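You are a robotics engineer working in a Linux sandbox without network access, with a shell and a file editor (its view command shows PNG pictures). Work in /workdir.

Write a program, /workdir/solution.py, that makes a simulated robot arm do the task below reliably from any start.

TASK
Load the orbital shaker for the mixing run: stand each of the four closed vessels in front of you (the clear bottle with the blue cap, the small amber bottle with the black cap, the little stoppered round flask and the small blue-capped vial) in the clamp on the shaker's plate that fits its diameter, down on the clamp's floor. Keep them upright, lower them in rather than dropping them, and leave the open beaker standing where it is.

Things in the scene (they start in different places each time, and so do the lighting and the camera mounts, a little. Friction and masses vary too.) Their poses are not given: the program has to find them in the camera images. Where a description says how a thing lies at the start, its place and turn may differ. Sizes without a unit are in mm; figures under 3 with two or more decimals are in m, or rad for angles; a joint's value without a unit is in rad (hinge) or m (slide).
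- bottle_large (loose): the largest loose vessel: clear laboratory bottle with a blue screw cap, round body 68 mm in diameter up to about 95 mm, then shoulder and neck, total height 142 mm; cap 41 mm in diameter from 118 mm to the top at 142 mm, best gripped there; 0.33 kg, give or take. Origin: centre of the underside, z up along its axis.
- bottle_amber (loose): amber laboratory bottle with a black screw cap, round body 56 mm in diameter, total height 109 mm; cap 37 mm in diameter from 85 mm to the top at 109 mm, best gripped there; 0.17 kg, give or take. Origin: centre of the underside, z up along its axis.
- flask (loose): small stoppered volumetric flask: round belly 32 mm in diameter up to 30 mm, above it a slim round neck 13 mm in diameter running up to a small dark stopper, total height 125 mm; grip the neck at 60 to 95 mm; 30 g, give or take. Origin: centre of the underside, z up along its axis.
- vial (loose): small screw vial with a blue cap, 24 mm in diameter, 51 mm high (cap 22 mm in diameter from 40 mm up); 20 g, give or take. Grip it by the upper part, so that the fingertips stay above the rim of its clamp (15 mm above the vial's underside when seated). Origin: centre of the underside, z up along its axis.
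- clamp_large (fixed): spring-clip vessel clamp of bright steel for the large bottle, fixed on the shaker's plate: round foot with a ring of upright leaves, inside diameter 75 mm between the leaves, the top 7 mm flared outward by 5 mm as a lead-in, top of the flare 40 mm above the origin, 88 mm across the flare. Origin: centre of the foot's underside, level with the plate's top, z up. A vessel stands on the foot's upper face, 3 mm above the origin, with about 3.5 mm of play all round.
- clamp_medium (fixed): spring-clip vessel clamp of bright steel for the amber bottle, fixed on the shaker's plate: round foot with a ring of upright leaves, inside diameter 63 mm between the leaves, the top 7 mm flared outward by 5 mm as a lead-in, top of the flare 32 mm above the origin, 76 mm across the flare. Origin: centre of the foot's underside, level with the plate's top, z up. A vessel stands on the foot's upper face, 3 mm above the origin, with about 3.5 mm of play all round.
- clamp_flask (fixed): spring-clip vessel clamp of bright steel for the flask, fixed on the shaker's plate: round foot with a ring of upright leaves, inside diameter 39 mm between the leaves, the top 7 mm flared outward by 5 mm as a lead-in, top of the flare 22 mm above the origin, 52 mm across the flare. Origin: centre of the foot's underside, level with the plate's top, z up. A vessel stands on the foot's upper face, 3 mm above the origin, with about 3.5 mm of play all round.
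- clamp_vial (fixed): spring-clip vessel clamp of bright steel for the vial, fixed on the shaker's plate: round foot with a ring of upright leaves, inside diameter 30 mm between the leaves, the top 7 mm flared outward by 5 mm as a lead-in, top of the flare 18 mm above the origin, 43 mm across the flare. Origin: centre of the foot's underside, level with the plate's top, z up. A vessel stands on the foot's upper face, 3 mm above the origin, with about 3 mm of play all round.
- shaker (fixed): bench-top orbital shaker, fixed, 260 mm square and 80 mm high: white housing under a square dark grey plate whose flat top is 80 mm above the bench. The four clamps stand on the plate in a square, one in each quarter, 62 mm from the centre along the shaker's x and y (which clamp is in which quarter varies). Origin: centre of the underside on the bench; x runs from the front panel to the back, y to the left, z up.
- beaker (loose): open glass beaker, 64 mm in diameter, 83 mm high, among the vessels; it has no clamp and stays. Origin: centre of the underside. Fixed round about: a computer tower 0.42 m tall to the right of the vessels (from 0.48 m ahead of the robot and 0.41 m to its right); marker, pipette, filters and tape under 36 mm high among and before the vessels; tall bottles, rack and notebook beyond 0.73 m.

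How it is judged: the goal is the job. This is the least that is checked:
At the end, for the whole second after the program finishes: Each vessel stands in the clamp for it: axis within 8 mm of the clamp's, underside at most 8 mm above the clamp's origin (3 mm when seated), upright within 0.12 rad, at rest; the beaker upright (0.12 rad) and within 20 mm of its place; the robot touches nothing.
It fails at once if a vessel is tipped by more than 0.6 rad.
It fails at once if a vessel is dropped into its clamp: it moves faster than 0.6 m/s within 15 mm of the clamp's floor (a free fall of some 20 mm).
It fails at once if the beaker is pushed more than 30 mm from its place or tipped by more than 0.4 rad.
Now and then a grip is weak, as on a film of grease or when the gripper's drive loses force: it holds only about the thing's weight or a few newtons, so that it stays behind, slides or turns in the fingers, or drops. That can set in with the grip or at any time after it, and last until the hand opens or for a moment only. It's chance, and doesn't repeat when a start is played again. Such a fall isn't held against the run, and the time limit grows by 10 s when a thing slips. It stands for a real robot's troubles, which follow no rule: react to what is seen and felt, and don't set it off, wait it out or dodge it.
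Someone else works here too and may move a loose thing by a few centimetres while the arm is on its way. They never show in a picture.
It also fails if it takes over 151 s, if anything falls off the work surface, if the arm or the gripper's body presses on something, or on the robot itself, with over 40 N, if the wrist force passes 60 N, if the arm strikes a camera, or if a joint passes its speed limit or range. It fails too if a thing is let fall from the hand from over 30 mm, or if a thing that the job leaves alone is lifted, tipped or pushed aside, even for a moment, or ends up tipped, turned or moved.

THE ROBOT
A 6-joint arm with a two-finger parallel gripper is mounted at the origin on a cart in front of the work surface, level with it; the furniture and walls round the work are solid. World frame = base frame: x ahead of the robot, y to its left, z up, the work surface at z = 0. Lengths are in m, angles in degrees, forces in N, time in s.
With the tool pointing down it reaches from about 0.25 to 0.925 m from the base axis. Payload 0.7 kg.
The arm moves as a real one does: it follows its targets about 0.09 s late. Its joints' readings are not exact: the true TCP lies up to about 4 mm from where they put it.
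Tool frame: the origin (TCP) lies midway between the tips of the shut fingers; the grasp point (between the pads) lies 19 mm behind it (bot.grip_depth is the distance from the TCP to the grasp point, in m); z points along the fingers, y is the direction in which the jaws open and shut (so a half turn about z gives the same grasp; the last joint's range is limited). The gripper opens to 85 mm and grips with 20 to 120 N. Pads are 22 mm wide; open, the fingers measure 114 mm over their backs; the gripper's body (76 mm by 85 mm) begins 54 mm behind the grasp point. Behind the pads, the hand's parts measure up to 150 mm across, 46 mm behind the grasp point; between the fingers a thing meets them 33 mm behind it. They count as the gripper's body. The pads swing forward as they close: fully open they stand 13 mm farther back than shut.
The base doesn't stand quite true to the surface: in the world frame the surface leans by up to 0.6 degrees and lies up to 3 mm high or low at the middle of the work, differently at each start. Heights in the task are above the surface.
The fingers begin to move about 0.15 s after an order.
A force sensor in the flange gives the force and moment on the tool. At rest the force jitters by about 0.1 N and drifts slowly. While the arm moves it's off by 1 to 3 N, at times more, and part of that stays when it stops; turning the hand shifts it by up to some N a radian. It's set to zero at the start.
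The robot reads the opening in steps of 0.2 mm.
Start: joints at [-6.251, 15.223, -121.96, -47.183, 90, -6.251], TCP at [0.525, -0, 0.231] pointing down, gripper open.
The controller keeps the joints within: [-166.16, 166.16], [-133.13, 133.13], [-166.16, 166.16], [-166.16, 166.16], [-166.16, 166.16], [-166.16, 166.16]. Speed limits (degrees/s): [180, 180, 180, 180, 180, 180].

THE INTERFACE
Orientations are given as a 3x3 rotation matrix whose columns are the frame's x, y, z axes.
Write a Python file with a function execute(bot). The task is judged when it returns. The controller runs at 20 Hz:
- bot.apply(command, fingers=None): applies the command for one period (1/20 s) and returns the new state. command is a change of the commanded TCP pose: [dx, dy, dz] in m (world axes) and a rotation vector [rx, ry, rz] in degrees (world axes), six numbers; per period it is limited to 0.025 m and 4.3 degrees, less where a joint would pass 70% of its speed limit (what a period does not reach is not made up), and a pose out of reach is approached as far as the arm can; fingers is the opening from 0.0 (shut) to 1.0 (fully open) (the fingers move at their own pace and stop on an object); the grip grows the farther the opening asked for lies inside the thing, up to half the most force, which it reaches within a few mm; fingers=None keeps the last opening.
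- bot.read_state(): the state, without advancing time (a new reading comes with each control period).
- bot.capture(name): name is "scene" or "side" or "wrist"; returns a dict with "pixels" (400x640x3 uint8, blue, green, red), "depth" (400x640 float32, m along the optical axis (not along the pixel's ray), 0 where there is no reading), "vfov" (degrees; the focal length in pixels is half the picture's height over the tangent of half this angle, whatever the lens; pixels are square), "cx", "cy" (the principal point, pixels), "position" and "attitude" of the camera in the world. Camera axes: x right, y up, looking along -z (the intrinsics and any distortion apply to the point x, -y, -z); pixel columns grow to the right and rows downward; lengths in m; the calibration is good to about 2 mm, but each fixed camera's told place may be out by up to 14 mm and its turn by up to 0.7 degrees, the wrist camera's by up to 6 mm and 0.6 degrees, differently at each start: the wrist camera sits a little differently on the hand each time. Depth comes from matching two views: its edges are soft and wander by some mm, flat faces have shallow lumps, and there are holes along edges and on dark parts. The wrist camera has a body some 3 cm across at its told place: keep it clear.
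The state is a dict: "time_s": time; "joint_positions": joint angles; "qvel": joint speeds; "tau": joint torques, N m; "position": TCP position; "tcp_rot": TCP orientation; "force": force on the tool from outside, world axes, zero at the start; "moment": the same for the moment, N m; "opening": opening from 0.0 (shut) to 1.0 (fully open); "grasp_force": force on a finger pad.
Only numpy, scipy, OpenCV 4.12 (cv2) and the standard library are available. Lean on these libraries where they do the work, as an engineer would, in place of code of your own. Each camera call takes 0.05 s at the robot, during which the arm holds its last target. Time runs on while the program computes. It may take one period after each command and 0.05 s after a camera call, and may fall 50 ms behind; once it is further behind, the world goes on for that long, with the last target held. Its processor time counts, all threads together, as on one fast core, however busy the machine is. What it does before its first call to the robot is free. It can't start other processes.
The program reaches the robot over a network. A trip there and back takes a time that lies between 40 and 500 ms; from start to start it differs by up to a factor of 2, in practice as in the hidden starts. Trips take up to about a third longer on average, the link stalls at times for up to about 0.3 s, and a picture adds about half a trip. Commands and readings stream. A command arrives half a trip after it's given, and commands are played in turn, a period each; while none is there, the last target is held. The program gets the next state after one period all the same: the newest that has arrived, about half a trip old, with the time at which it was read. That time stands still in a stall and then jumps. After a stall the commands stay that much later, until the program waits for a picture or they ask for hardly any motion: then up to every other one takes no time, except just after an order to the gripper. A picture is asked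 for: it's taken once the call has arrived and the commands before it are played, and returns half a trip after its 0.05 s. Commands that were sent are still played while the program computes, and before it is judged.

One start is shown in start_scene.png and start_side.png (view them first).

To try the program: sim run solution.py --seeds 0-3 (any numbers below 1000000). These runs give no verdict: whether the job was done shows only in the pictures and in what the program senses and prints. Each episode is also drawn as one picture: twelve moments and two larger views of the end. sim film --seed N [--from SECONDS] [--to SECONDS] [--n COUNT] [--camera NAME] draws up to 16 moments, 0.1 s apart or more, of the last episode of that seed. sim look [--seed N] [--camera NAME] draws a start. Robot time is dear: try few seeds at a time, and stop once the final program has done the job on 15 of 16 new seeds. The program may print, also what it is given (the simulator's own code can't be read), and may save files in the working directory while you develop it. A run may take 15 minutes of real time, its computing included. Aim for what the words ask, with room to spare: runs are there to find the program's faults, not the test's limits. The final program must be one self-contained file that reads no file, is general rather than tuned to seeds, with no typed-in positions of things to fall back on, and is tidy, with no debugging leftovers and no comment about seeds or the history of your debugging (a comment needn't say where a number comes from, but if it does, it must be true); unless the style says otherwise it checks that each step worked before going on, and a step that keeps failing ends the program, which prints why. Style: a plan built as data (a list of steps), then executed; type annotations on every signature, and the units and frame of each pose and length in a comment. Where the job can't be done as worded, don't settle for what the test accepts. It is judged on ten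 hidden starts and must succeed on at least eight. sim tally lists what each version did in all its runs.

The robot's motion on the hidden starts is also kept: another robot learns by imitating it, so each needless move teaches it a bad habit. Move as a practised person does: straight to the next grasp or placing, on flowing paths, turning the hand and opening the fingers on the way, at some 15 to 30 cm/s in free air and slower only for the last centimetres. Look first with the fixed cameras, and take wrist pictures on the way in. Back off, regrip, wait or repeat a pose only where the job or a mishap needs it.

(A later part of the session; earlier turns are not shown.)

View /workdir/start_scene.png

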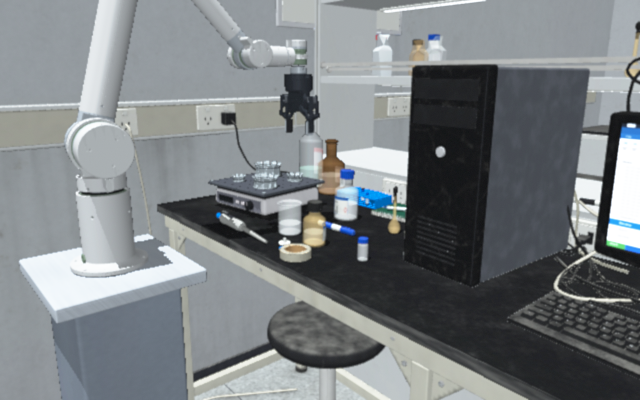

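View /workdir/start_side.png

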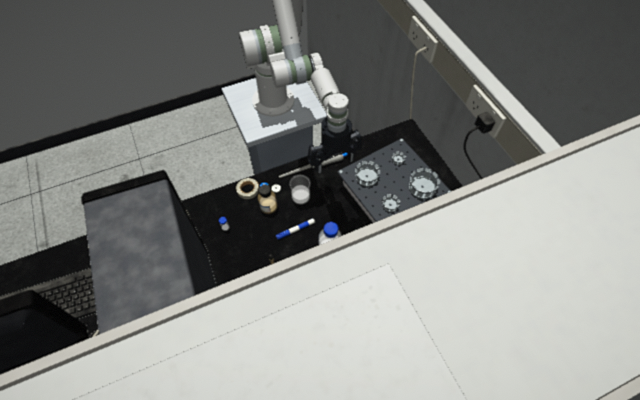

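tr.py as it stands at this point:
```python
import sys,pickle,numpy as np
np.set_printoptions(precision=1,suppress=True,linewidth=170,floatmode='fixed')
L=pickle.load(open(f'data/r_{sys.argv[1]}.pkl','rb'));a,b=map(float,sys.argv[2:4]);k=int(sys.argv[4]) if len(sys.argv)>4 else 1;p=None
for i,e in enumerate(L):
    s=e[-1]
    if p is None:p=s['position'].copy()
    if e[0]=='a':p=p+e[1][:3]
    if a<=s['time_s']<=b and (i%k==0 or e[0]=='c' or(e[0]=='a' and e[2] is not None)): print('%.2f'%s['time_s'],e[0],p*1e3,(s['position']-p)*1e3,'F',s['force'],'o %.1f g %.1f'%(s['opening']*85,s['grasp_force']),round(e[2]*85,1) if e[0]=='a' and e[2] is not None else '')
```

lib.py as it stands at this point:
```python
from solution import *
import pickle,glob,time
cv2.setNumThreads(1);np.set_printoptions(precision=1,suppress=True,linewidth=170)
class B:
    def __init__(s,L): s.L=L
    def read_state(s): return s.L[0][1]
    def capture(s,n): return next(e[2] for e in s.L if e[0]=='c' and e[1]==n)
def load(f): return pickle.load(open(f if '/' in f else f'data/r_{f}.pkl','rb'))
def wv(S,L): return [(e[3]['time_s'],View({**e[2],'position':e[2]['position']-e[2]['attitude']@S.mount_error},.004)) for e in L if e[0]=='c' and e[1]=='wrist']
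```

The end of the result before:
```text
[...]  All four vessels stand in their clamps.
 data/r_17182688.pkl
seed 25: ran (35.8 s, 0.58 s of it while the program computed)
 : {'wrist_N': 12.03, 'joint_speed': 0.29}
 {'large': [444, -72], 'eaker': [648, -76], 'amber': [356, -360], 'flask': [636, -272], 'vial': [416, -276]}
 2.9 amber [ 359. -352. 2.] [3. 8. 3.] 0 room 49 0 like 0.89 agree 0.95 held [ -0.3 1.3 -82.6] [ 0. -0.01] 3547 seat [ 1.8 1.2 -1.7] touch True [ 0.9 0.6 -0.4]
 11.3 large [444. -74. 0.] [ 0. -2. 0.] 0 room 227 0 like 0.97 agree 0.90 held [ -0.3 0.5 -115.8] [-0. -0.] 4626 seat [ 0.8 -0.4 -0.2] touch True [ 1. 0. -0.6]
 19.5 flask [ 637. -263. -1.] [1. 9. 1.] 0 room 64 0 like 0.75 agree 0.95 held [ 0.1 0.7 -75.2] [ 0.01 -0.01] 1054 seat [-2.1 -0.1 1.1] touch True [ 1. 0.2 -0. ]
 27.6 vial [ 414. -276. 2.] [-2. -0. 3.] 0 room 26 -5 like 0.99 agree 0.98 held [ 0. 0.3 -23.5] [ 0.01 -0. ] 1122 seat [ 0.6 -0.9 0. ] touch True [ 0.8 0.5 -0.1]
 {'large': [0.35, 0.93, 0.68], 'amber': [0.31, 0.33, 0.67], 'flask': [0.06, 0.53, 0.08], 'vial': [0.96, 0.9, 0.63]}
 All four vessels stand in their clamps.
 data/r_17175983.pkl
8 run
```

```bash
cd /workdir; rm data/r_17119415.pkl; sim look --seed 21 --camera scene; sim look --seed 21 --camera side; cat > pk.py <<'E'
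import sys,pickle,numpy as np
for f in sys.argv[1:]:
    L=pickle.load(open(f'data/r_{f}.pkl','rb'));print(f,[(round(e[-1]['time_s'],2),e[-1]['force'].round().tolist()) for e in L if np.linalg.norm(e[-1]['force'])>14])
E
python3 pk.py 17173271 17117676 17176113 17182688; python3 tr.py 17117676 28.7 31.2; python3 tr.py 17173271 12.3 13.4;python3 tr.py 17173271 30.6 32.3 2; python3 tr.py 17117676 3.5 7.5 4
```

```bash
cd /workdir; ls -t pics | head -20
```

```text
picture: /workdir/pics/look_1.png
picture: /workdir/pics/look_2.png
17173271 [(7.68, [-2.0, -1.0, 16.0]), (7.73, [-3.0, -1.0, 16.0]), (31.39, [-26.0, 9.0, 3.0]), (31.44, [-25.0, 4.0, 3.0]), (31.57, [-32.0, 6.0, 8.0]), (31.63, [-30.0, 4.0, 5.0]), (31.68, [-29.0, 3.0, 4.0]), (31.73, [-25.0, 2.0, 3.0]), (31.78, [-14.0, -1.0, -1.0])]
17117676 [(30.82, [-2.0, 6.0, 29.0]), (30.87, [-5.0, 5.0, 39.0]), (30.92, [-6.0, 7.0, 45.0]), (30.97, [-4.0, 4.0, 33.0])]
17176113 [(29.45, [-5.0, 3.0, 15.0]), (29.5, [-9.0, 2.0, 22.0]), (29.55, [-10.0, 4.0, 31.0]), (29.6, [-10.0, 5.0, 30.0])]
17182688 [(22.18, [-1.0, 0.0, 17.0])]
28.72 a [ 422.3 -343.9   82.9] [ 0.1 -0.8  0.2] F [-0.8  2.5  7.7] o 37.8 g 57.8 
28.77 a [ 422.3 -343.9   84.6] [ 0.1 -0.8 -1.4] F [-1.1  2.2  7.8] o 37.8 g 57.8 
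28.82 a [ 422.3 -343.9   86.4] [ 0.1 -0.8 -3.2] F [-1.3  2.2  7.7] o 37.8 g 57.8 
28.87 a [ 422.3 -343.9   90.7] [ 0.1 -0.8 -7.5] F [-0.5  1.8  5.4] o 37.8 g 57.7 
28.92 a [ 422.3 -343.9   96.6] [ -0.3  -0.5 -13.3] F [-0.2  0.9 -1.7] o 37.8 g 57.5 
28.97 a [ 422.3 -343.9  104.3] [ -1.0   0.3 -20.1] F [-0.6 -0.1 -2.1] o 37.8 g 57.5 
29.02 a [ 422.3 -343.9  113.7] [ -1.9   1.1 -26.7] F [-1.1  0.7 -1.6] o 37.8 g 57.6 
29.07 a [ 422.3 -343.9  124.8] [ -2.8   2.0 -32.8] F [-1.1  1.4 -2.9] o 37.8 g 57.5 
29.12 a [ 422.3 -343.9  136.3] [ -3.2   2.4 -37.2] F [-1.9  1.0 -2.0] o 37.8 g 57.6 
29.17 a [ 422.3 -343.7  146.2] [ -3.2   2.2 -38.1] F [-0.7  1.2 -1.9] o 37.8 g 57.6 
29.22 a [ 422.5 -341.4  154.6] [ -3.2  -0.2 -35.8] F [-0.2  1.4 -2.7] o 37.8 g 57.6 
29.27 a [ 422.9 -336.3  162.7] [ -3.4  -5.6 -32.4] F [ 1.2  0.2 -2.2] o 37.8 g 57.6 
29.32 a [ 423.6 -328.2  170.5] [ -3.7 -13.8 -29.2] F [0.8 0.1 0.7] o 37.8 g 57.6 
29.37 a [ 424.5 -317.5  177.7] [ -4.4 -23.0 -26.9] F [-0.5  0.6 -1.3] o 37.8 g 57.6 
29.42 a [ 425.5 -305.2  183.9] [ -4.9 -31.2 -24.6] F [  1.9  -3.0 -11.0] o 35.5 g 29.5 
29.46 a [ 425.5 -305.2  183.9] [ -3.8 -26.1 -17.7] F [-1.4 -1.9 -1.8] o 34.5 g 61.2 
29.52 a [ 425.5 -305.2  183.9] [ -1.4 -16.3  -7.8] F [ 1.5 -1.3 -0.5] o 34.5 g 61.2 
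29.56 a [ 425.5 -305.2  183.9] [-0.2 -8.1 -2.3] F [ 1.6  1.4 -1.3] o 34.5 g 61.3 
29.61 a [ 425.5 -305.7  183.3] [ 0.7 -2.3  2.0] F [-0.3  1.7 -1.1] o 34.5 g 61.3 
29.67 a [ 425.4 -307.1  181.4] [1.0 0.9 4.4] F [ 0.0  0.3 -1.7] o 34.5 g 61.3 
29.72 a [ 425.2 -309.5  178.3] [1.0 3.5 7.2] F [ 0.1  0.1 -1.6] o 34.5 g 61.3 
29.77 a [ 425.0 -312.7  174.1] [ 1.2  6.9 11.3] F [-0.3 -0.0 -0.1] o 34.5 g 61.3 
29.82 a [ 424.6 -317.0  168.5] [ 1.7 10.9 15.4] F [ 0.4  1.0 -0.4] o 34.5 g 61.3 
29.86 a [ 424.2 -322.2  161.8] [ 2.6 15.0 20.1] F [-0.1  0.8  0.4] o 34.5 g 61.3 
29.92 a [ 423.8 -328.2  153.7] [ 3.3 17.8 23.5] F [-0.5  1.0  0.5] o 34.5 g 61.3 
29.97 a [ 423.3 -334.0  144.2] [ 3.2 19.7 27.2] F [ 0.8 -0.5 -0.2] o 34.5 g 61.3 
30.02 a [ 423.0 -338.3  135.1] [ 2.7 19.3 29.0] F [0.7 0.0 0.6] o 34.5 g 61.3 
30.07 a [ 422.8 -341.0  127.0] [ 1.9 16.8 28.7] F [-0.9  0.3 -0.4] o 34.5 g 61.3 
30.11 a [ 422.6 -342.6  120.3] [ 1.2 13.9 27.6] F [ 0.7  1.7 -0.4] o 34.5 g 61.3 
30.17 a [ 422.6 -343.4  114.9] [ 0.4  9.3 21.8] F [ 0.4  1.4 -1.7] o 34.5 g 61.3 
30.22 a [ 422.6 -343.6  111.1] [ 0.2  6.2 17.1] F [-1.2  1.3 -1.2] o 34.5 g 61.3 
30.27 a [ 422.6 -343.7  108.9] [ 0.5  3.8 12.2] F [ 0.7  1.0 -0.3] o 34.5 g 61.3 
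30.31 a [ 422.6 -343.7  107.9] [0.8 2.5 8.6] F [ 0.8  1.2 -1.4] o 34.5 g 61.3 
30.31 r [ 422.6 -343.7  107.9] [0.8 2.5 8.6] F [ 0.8  1.2 -1.4] o 34.5 g 61.3 
30.37 a [ 422.6 -343.7  107.1] [0.9 1.8 4.4] F [ 0.6  0.3 -0.9] o 34.5 g 61.3 
30.42 a [ 422.6 -343.7  104.7] [0.8 1.6 4.2] F [ 0.0  0.0 -1.3] o 34.5 g 61.3 
30.47 a [ 422.6 -343.7  101.8] [0.8 1.3 6.0] F [ 0.1  0.2 -1.9] o 34.5 g 61.3 
30.52 a [ 422.6 -343.7   98.9] [1.0 0.9 8.5] F [ 0.3  0.2 -1.0] o 34.5 g 61.3 
30.57 a [ 422.6 -343.7   96.0] [ 1.3  0.4 10.2] F [-0.2  0.7 -0.9] o 34.5 g 61.3 
30.62 a [ 422.6 -343.7   93.2] [ 1.3  0.2 10.8] F [-1.1  1.8 -0.3] o 34.5 g 61.3 
30.67 a [ 422.6 -343.7   90.3] [ 1.0  0.2 10.7] F [ 0.1  0.2 -0.6] o 34.5 g 61.3 
30.72 a [ 422.6 -343.7   87.4] [ 0.8  0.2 10.3] F [-0.3  0.5 -1.0] o 34.5 g 61.3 
30.77 a [ 422.6 -343.7   85.3] [0.6 0.2 9.1] F [-0.2  0.4 -0.7] o 34.5 g 61.3 
30.82 a [ 422.6 -343.7   84.6] [ 1.7 -0.9  8.4] F [-2.1  6.2 28.5] o 34.5 g 64.8 
30.87 a [ 422.6 -343.7   93.0] [ 3.2 -2.5 -0.1] F [-5.4  5.2 38.7] o 34.5 g 66.1 
30.92 a [ 422.6 -343.7   93.0] [ 4.3 -3.6 -0.1] F [-6.4  6.6 44.7] o 34.5 g 67.0 67.0
30.97 a [ 422.6 -343.7   93.0] [ 4.2 -3.6 -0.1] F [-3.6  3.9 32.9] o 34.5 g 65.5 
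31.02 a [ 422.6 -343.7   93.0] [ 2.7 -2.1  0.1] F [ 1.7 -1.5  8.5] o 34.5 g 62.6 
31.06 a [ 422.6 -343.7   93.0] [ 1.8 -1.2  0.1] F [ 0.5 -0.3  7.2] o 34.5 g 62.4 
31.12 a [ 422.6 -343.7   93.0] [ 1.3 -0.7 -0.4] F [ 0.9 -0.2 -1.1] o 37.1 g 0.1 
31.17 a [ 422.6 -343.7   93.0] [ 0.6 -0.0 -1.1] F [-1.0  0.3 -0.7] o 44.2 g 0.0 
12.34 a [423.0 -89.2  26.0] [-0.0 -1.3  0.3] F [-3.4 -6.3  0.1] o 49.3 g 0.0 
12.39 a [423.0 -89.2  26.0] [ 0.1 -1.0  0.3] F [-3.2 -6.1  0.2] o 42.0 g 0.0 
12.44 a [423.0 -89.2  26.0] [ 0.1 -0.8  0.3] F [-2.7 -6.3  0.1] o 34.5 g 0.0 
12.49 a [423.0 -89.2  26.0] [ 0.2 -0.6  0.3] F [-2.9 -5.8 -0.2] o 27.0 g 0.0 
12.54 a [423.0 -89.2  26.0] [ 0.5 -0.5  0.6] F [-1.9 -6.5  4.5] o 20.9 g 61.6 
12.59 a [423.0 -89.2  26.0] [ 0.6 -0.4  0.6] F [-2.5 -6.7  0.9] o 20.9 g 60.3 
12.64 a [423.0 -89.2  27.6] [ 0.6 -0.3 -1.1] F [-2.4 -6.6  0.9] o 20.9 g 60.3 
12.69 a [423.0 -89.2  29.5] [ 0.6 -0.3 -2.9] F [-2.4 -6.4  0.7] o 20.9 g 60.3 
12.74 a [423.0 -89.2  33.7] [ 0.6 -0.2 -7.1] F [-2.6 -6.2 -0.7] o 20.9 g 60.2 
12.79 a [423.0 -89.2  39.7] [  0.2  -0.1 -12.5] F [-2.6 -6.2 -0.8] o 20.9 g 60.1 
12.84 a [423.0 -89.2  47.3] [ -0.4   0.2 -18.2] F [-3.0 -6.3 -1.3] o 20.9 g 59.9 
12.89 a [423.0 -89.2  56.7] [ -0.8   0.3 -23.5] F [-3.2 -6.0 -1.0] o 21.8 g 22.5 
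12.94 a [423.0 -89.2  56.7] [ -0.9   0.4 -17.5] F [-2.4 -6.4 -1.3] o 22.8 g 5.1 
12.98 a [423.0 -89.2  56.7] [ -1.1   0.4 -11.2] F [-3.4 -6.7 -1.4] o 23.0 g 2.4 
13.04 a [423.0 -89.2  56.7] [-0.2  0.1 -2.3] F [-4.4 -5.1  0.2] o 23.0 g 2.4 
13.09 a [423.1 -89.2  56.0] [ 0.5 -0.2  1.9] F [-4.0 -5.4 -0.3] o 23.0 g 2.4 
13.14 a [423.1 -89.1  53.8] [ 0.2 -0.1  4.2] F [-3.6 -5.6 -0.8] o 23.0 g 2.4 
13.19 a [423.2 -89.0  51.7] [-0.1 -0.1  6.1] F [-3.5 -5.4 -0.1] o 23.0 g 2.4 
13.24 a [423.2 -89.0  51.0] [-0.3 -0.1  6.0] F [-3.5 -6.2 -0.0] o 23.0 g 2.4 
13.24 r [423.2 -89.0  51.0] [-0.3 -0.1  6.0] F [-3.5 -6.2 -0.0] o 23.0 g 2.4 
13.29 a [423.2 -89.0  50.2] [-0.2 -0.1  5.2] F [-3.3 -6.7  0.3] o 23.0 g 2.4 
13.34 a [423.2 -89.0  47.8] [-0.2  0.1  5.5] F [-3.0 -6.6  1.5] o 23.0 g 2.4 
13.39 a [423.2 -89.0  44.9] [-0.4  0.2  6.8] F [-3.8 -6.6 -0.3] o 23.0 g 2.4 
30.64 a [ 448.6 -259.6  201.5] [ 2.3 39.4  8.1] F [-2.1  1.0 -0.9] o 43.0 g 0.0 
30.73 a [ 447.9 -284.3  196.9] [ 1.6 42.3  9.0] F [-0.3  0.3 -1.7] o 43.0 g 0.0 
30.84 a [ 448.1 -309.7  191.8] [ 0.7 41.2  9.4] F [-2.1  0.5 -1.8] o 43.0 g 0.0 
30.94 a [ 449.0 -335.5  186.0] [-0.2 41.9 10.5] F [-1.2  2.9 -0.1] o 43.0 g 0.0 
31.04 a [ 450.8 -361.6  179.2] [-0.8 42.2 12.2] F [-2.6  2.2 -0.7] o 43.0 g 0.0 
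31.14 a [ 453.0 -384.2  171.7] [-0.8 38.3 14.0] F [-0.8  2.0  0.2] o 43.0 g 0.0 
31.24 a [ 454.9 -399.6  164.4] [-0.3 29.0 14.2] F [-1.1  0.8 -0.4] o 43.0 g 0.0 
31.34 a [ 455.9 -407.1  157.5] [ 0.5 17.9 13.2] F [-0.6  0.9  0.4] o 43.0 g 0.0 
31.44 a [ 456.0 -408.0  154.2] [-2.8  8.9  6.9] F [-25.4   4.2   2.9] o 43.0 g 0.0 
31.57 c [ 456.0 -408.0  154.2] [-3.1  3.4  1.2] F [-32.0   6.1   7.8] o 43.0 g 0.0 
31.63 a [ 455.4 -408.2  154.2] [-2.6  3.5  1.0] F [-30.1   3.7   5.1] o 43.0 g 0.0 
31.73 a [ 453.6 -408.8  154.3] [-0.8  4.1  0.9] F [-24.7   2.4   2.6] o 43.0 g 0.0 
31.83 a [ 451.5 -409.6  154.5] [1.4 4.5 0.8] F [-10.1   0.9  -0.9] o 43.0 g 0.0 
31.93 a [ 449.1 -410.4  154.5] [3.9 4.7 1.2] F [-2.5  1.2 -0.3] o 43.0 g 0.0 
32.03 a [ 447.2 -411.1  154.3] [5.5 4.2 1.8] F [-1.6  3.2  0.1] o 43.0 g 0.0 
32.13 a [ 446.0 -411.5  153.2] [5.0 3.0 2.8] F [-5.1  3.8  2.0] o 43.0 g 0.0 
32.27 c [ 446.0 -411.5  153.2] [3.2 1.7 2.5] F [-1.4  3.1 -0.3] o 43.0 g 0.0 
3.59 a [429.3 -49.2  23.9] [-0.4 -0.1 -0.2] F [ 0.1 -0.4  0.7] o 37.1 g 0.0 
3.79 a [429.3 -49.2  23.9] [-0.0  0.0  0.1] F [ 0.6 -0.4  1.9] o 20.9 g 60.4 
3.99 a [429.3 -49.2  37.5] [ -0.2   0.1 -12.5] F [ 0.7  0.5 -0.7] o 20.9 g 60.3 
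4.19 a [429.3 -49.2  78.2] [ -0.6   0.2 -35.5] F [ 0.4 -0.8 -1.4] o 20.9 g 60.2 
4.39 a [431.3 -45.0 121.5] [ -4.6  -3.4 -34.8] F [0.4 0.2 0.3] o 20.9 g 60.2 
4.59 a [448.0  -9.1 148.9] [-16.1 -30.9 -21.1] F [ 0.2  0.9 -0.9] o 20.9 g 60.2 
4.79 a [470.8  39.6 160.7] [-19.7 -39.5  -8.4] F [0.3 0.2 0.2] o 20.9 g 60.2 
4.99 a [494.1  89.3 165.2] [-19.7 -39.9  -0.7] F [-0.2  0.7  0.3] o 20.9 g 60.2 
5.19 a [517.4 139.2 166.1] [-19.7 -40.1   2.9] F [-0.6  0.2  1.1] o 20.9 g 60.2 
5.39 a [540.8 189.2 164.9] [-19.7 -40.2   4.6] F [-0.9 -1.3 -0.4] o 20.9 g 60.2 
5.59 a [564.0 238.8 160.0] [-19.6 -40.1   7.9] F [-0.9 -0.8  0.7] o 20.9 g 60.2 
5.79 a [580.4 274.0 148.7] [-13.1 -26.7  13.6] F [-1.1  0.8  1.1] o 20.9 g 60.2 
5.98 a [583.5 280.6 138.0] [-3.1 -4.3 11.8] F [-0.7  0.4  1.8] o 20.9 g 60.2 
6.15 c [583.5 280.6 138.0] [-1.4 -0.6  0.6] F [0.1 0.2 0.8] o 20.9 g 60.2 
6.30 a [583.0 280.6 136.8] [ 0.2 -0.1  2.1] F [-1.0  0.6  1.4] o 20.9 g 60.2 
6.50 a [581.5 280.6 135.1] [0.9 1.7 2.5] F [-0.1 -0.2  0.3] o 20.9 g 60.2 
6.65 a [581.3 280.6 133.5] [-0.4  3.5  3.0] F [0.6 0.3 0.2] o 20.9 g 60.2 
6.85 a [584.5 279.0 122.7] [-3.5  3.1  9.7] F [ 0.0 -0.4  0.5] o 20.9 g 60.2 
7.05 a [585.0 278.8 110.8] [-0.0  0.4  9.7] F [-0.8 -0.1  1.7] o 20.9 g 60.2 
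7.25 a [585.0 278.8 104.9] [2.4 0.7 5.4] F [0.5 0.3 0.1] o 21.8 g 25.6 
7.45 a [585.0 278.8 102.5] [1.0 0.2 2.7] F [0.5 0.4 1.6] o 22.1 g 18.1
```

```text
look_2.png
look_1.png
film_37_25.png
film_37_24.png
film_37_23.png
film_37_22.png
film_37_21.png
film_37_20.png
film_37_19.png
film_37_18.png
film_29_14.png
film_29_13.png
s.png
w.png
film_27_17.png
film_27_16.png
film_27_15.png
film_27_14.png
film_27_13.png
film_27_12.png
```

View /workdir/pics/look_1.png

View /workdir/pics/film_37_21.png

View /workdir/pics/film_37_23.png

```bash
cd /workdir; python3 - <<'E'
from lib import *
L=load('17173271')
for e in L:
    s=e[-1]
    if 31.25<s['time_s']<32.0: print(round(s['time_s'],2),s['position']*1e3,s['force'],s['moment']*1e3,round(np.degrees(np.arctan2(s['tcp_rot'][1,0],s['tcp_rot'][0,0])),1))
E
```

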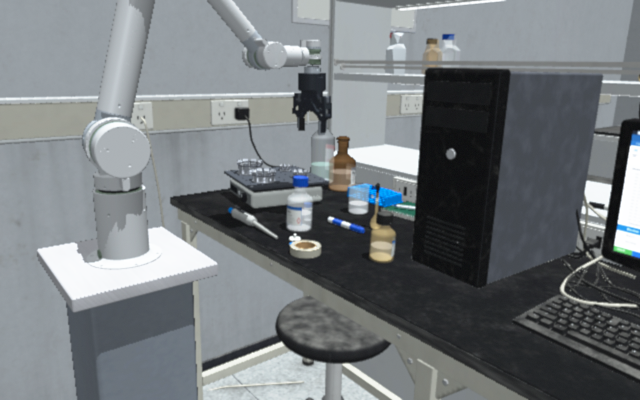

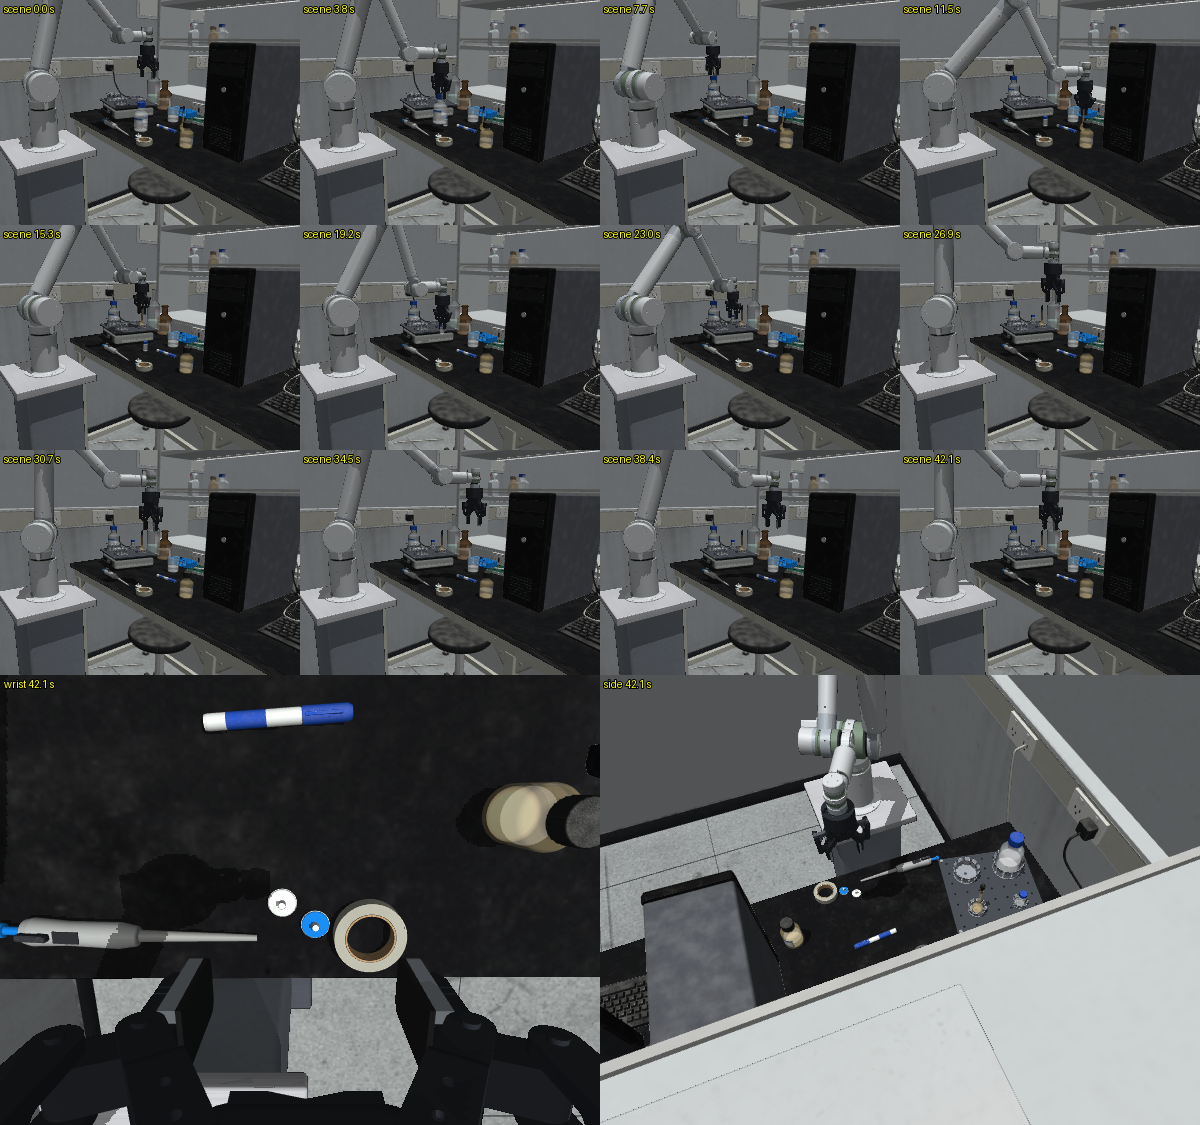

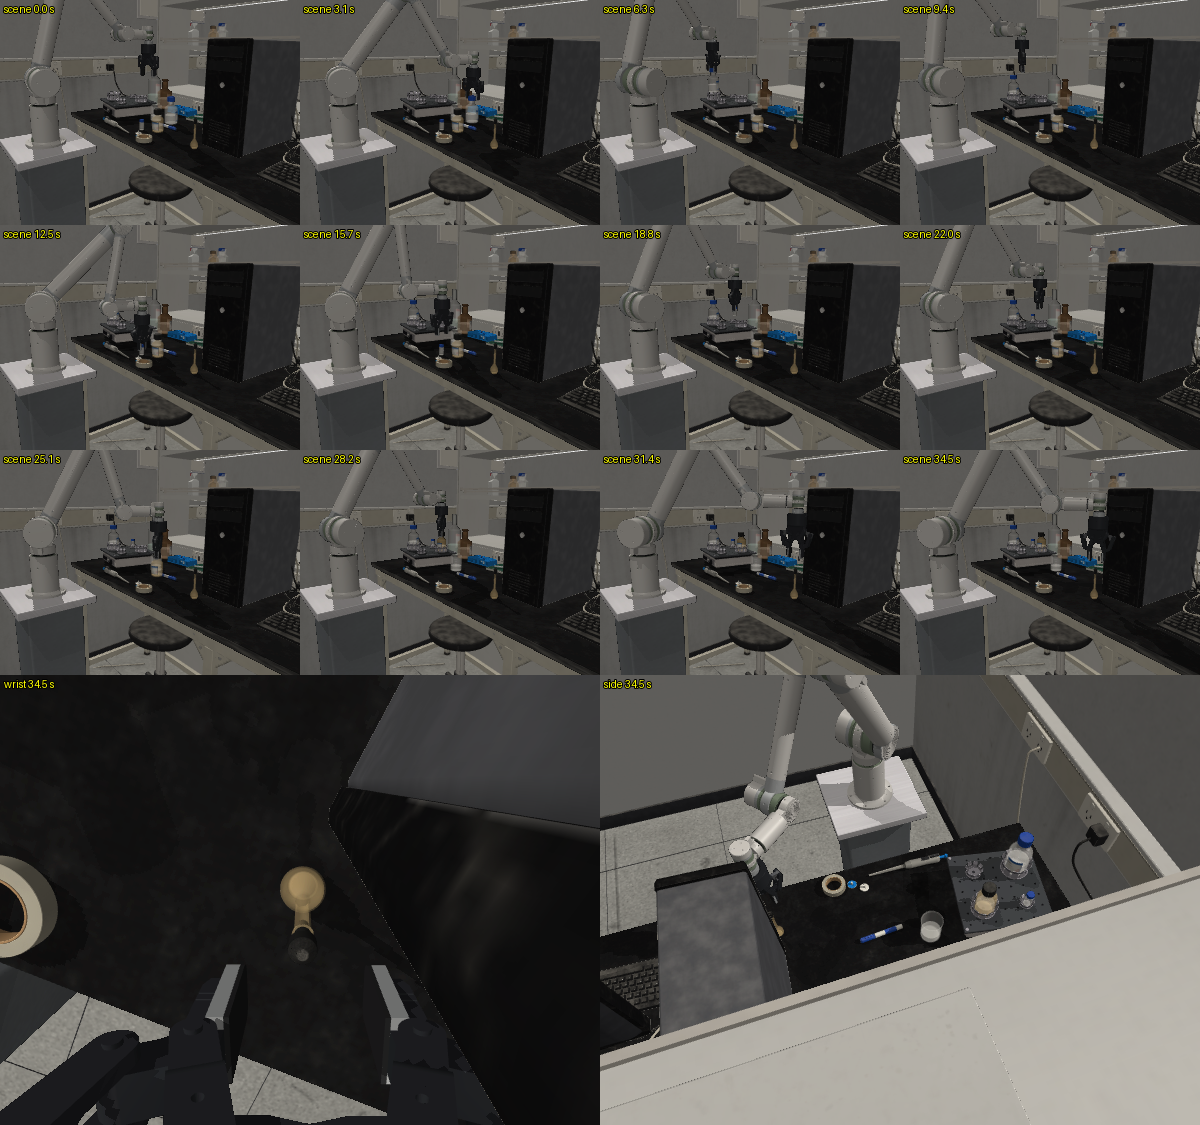

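```text
31.29 [ 455.6 -380.8  174.7] [-1.2  2.6  0.1] [-76.6 -19.2  11. ] 14.9
31.34 [ 456.4 -389.1  170.7] [-0.6  0.9  0.4] [-63.7  -2.6   2. ] 15.1
31.39 [ 454.4 -394.9  165.5] [-26.1   8.7   3. ] [250.3 948.2  65.5] 15.1
31.44 [ 453.2 -399.1  161. ] [-25.4   4.2   2.9] [109.2 894.8  53.8] 15.0
31.57 [ 452.9 -404.6  155.4] [-32.    6.1   7.8] [ 160.1 1006.5  101.1] 14.9
31.63 [ 452.9 -404.7  155.2] [-30.1   3.7   5.1] [  79.1 1032.    13.6] 14.9
31.68 [ 452.9 -404.7  155.2] [-29.2   3.5   4. ] [  65.8 1027.     5.7] 14.9
31.73 [ 452.9 -404.8  155.2] [-24.7   2.4   2.6] [ 24.6 875.1 -22.2] 15.0
31.78 [ 452.8 -405.   155.2] [-14.4  -1.3  -1.2] [-119.4  583.  -128.4] 15.3
31.83 [ 452.8 -405.1  155.3] [-10.1   0.9  -0.9] [-45.3 421.9 -70.3] 15.9
31.88 [ 452.9 -405.4  155.5] [-6.4  0.6 -1.3] [-25.6 223.1 -28.6] 16.9
31.93 [ 453.1 -405.8  155.7] [-2.5  1.2 -0.3] [-18.9  40.2   2.5] 18.3
31.98 [ 453.  -406.2  156. ] [-1.5  2.1  0.5] [-15.7  -7.   39.7] 19.9
```

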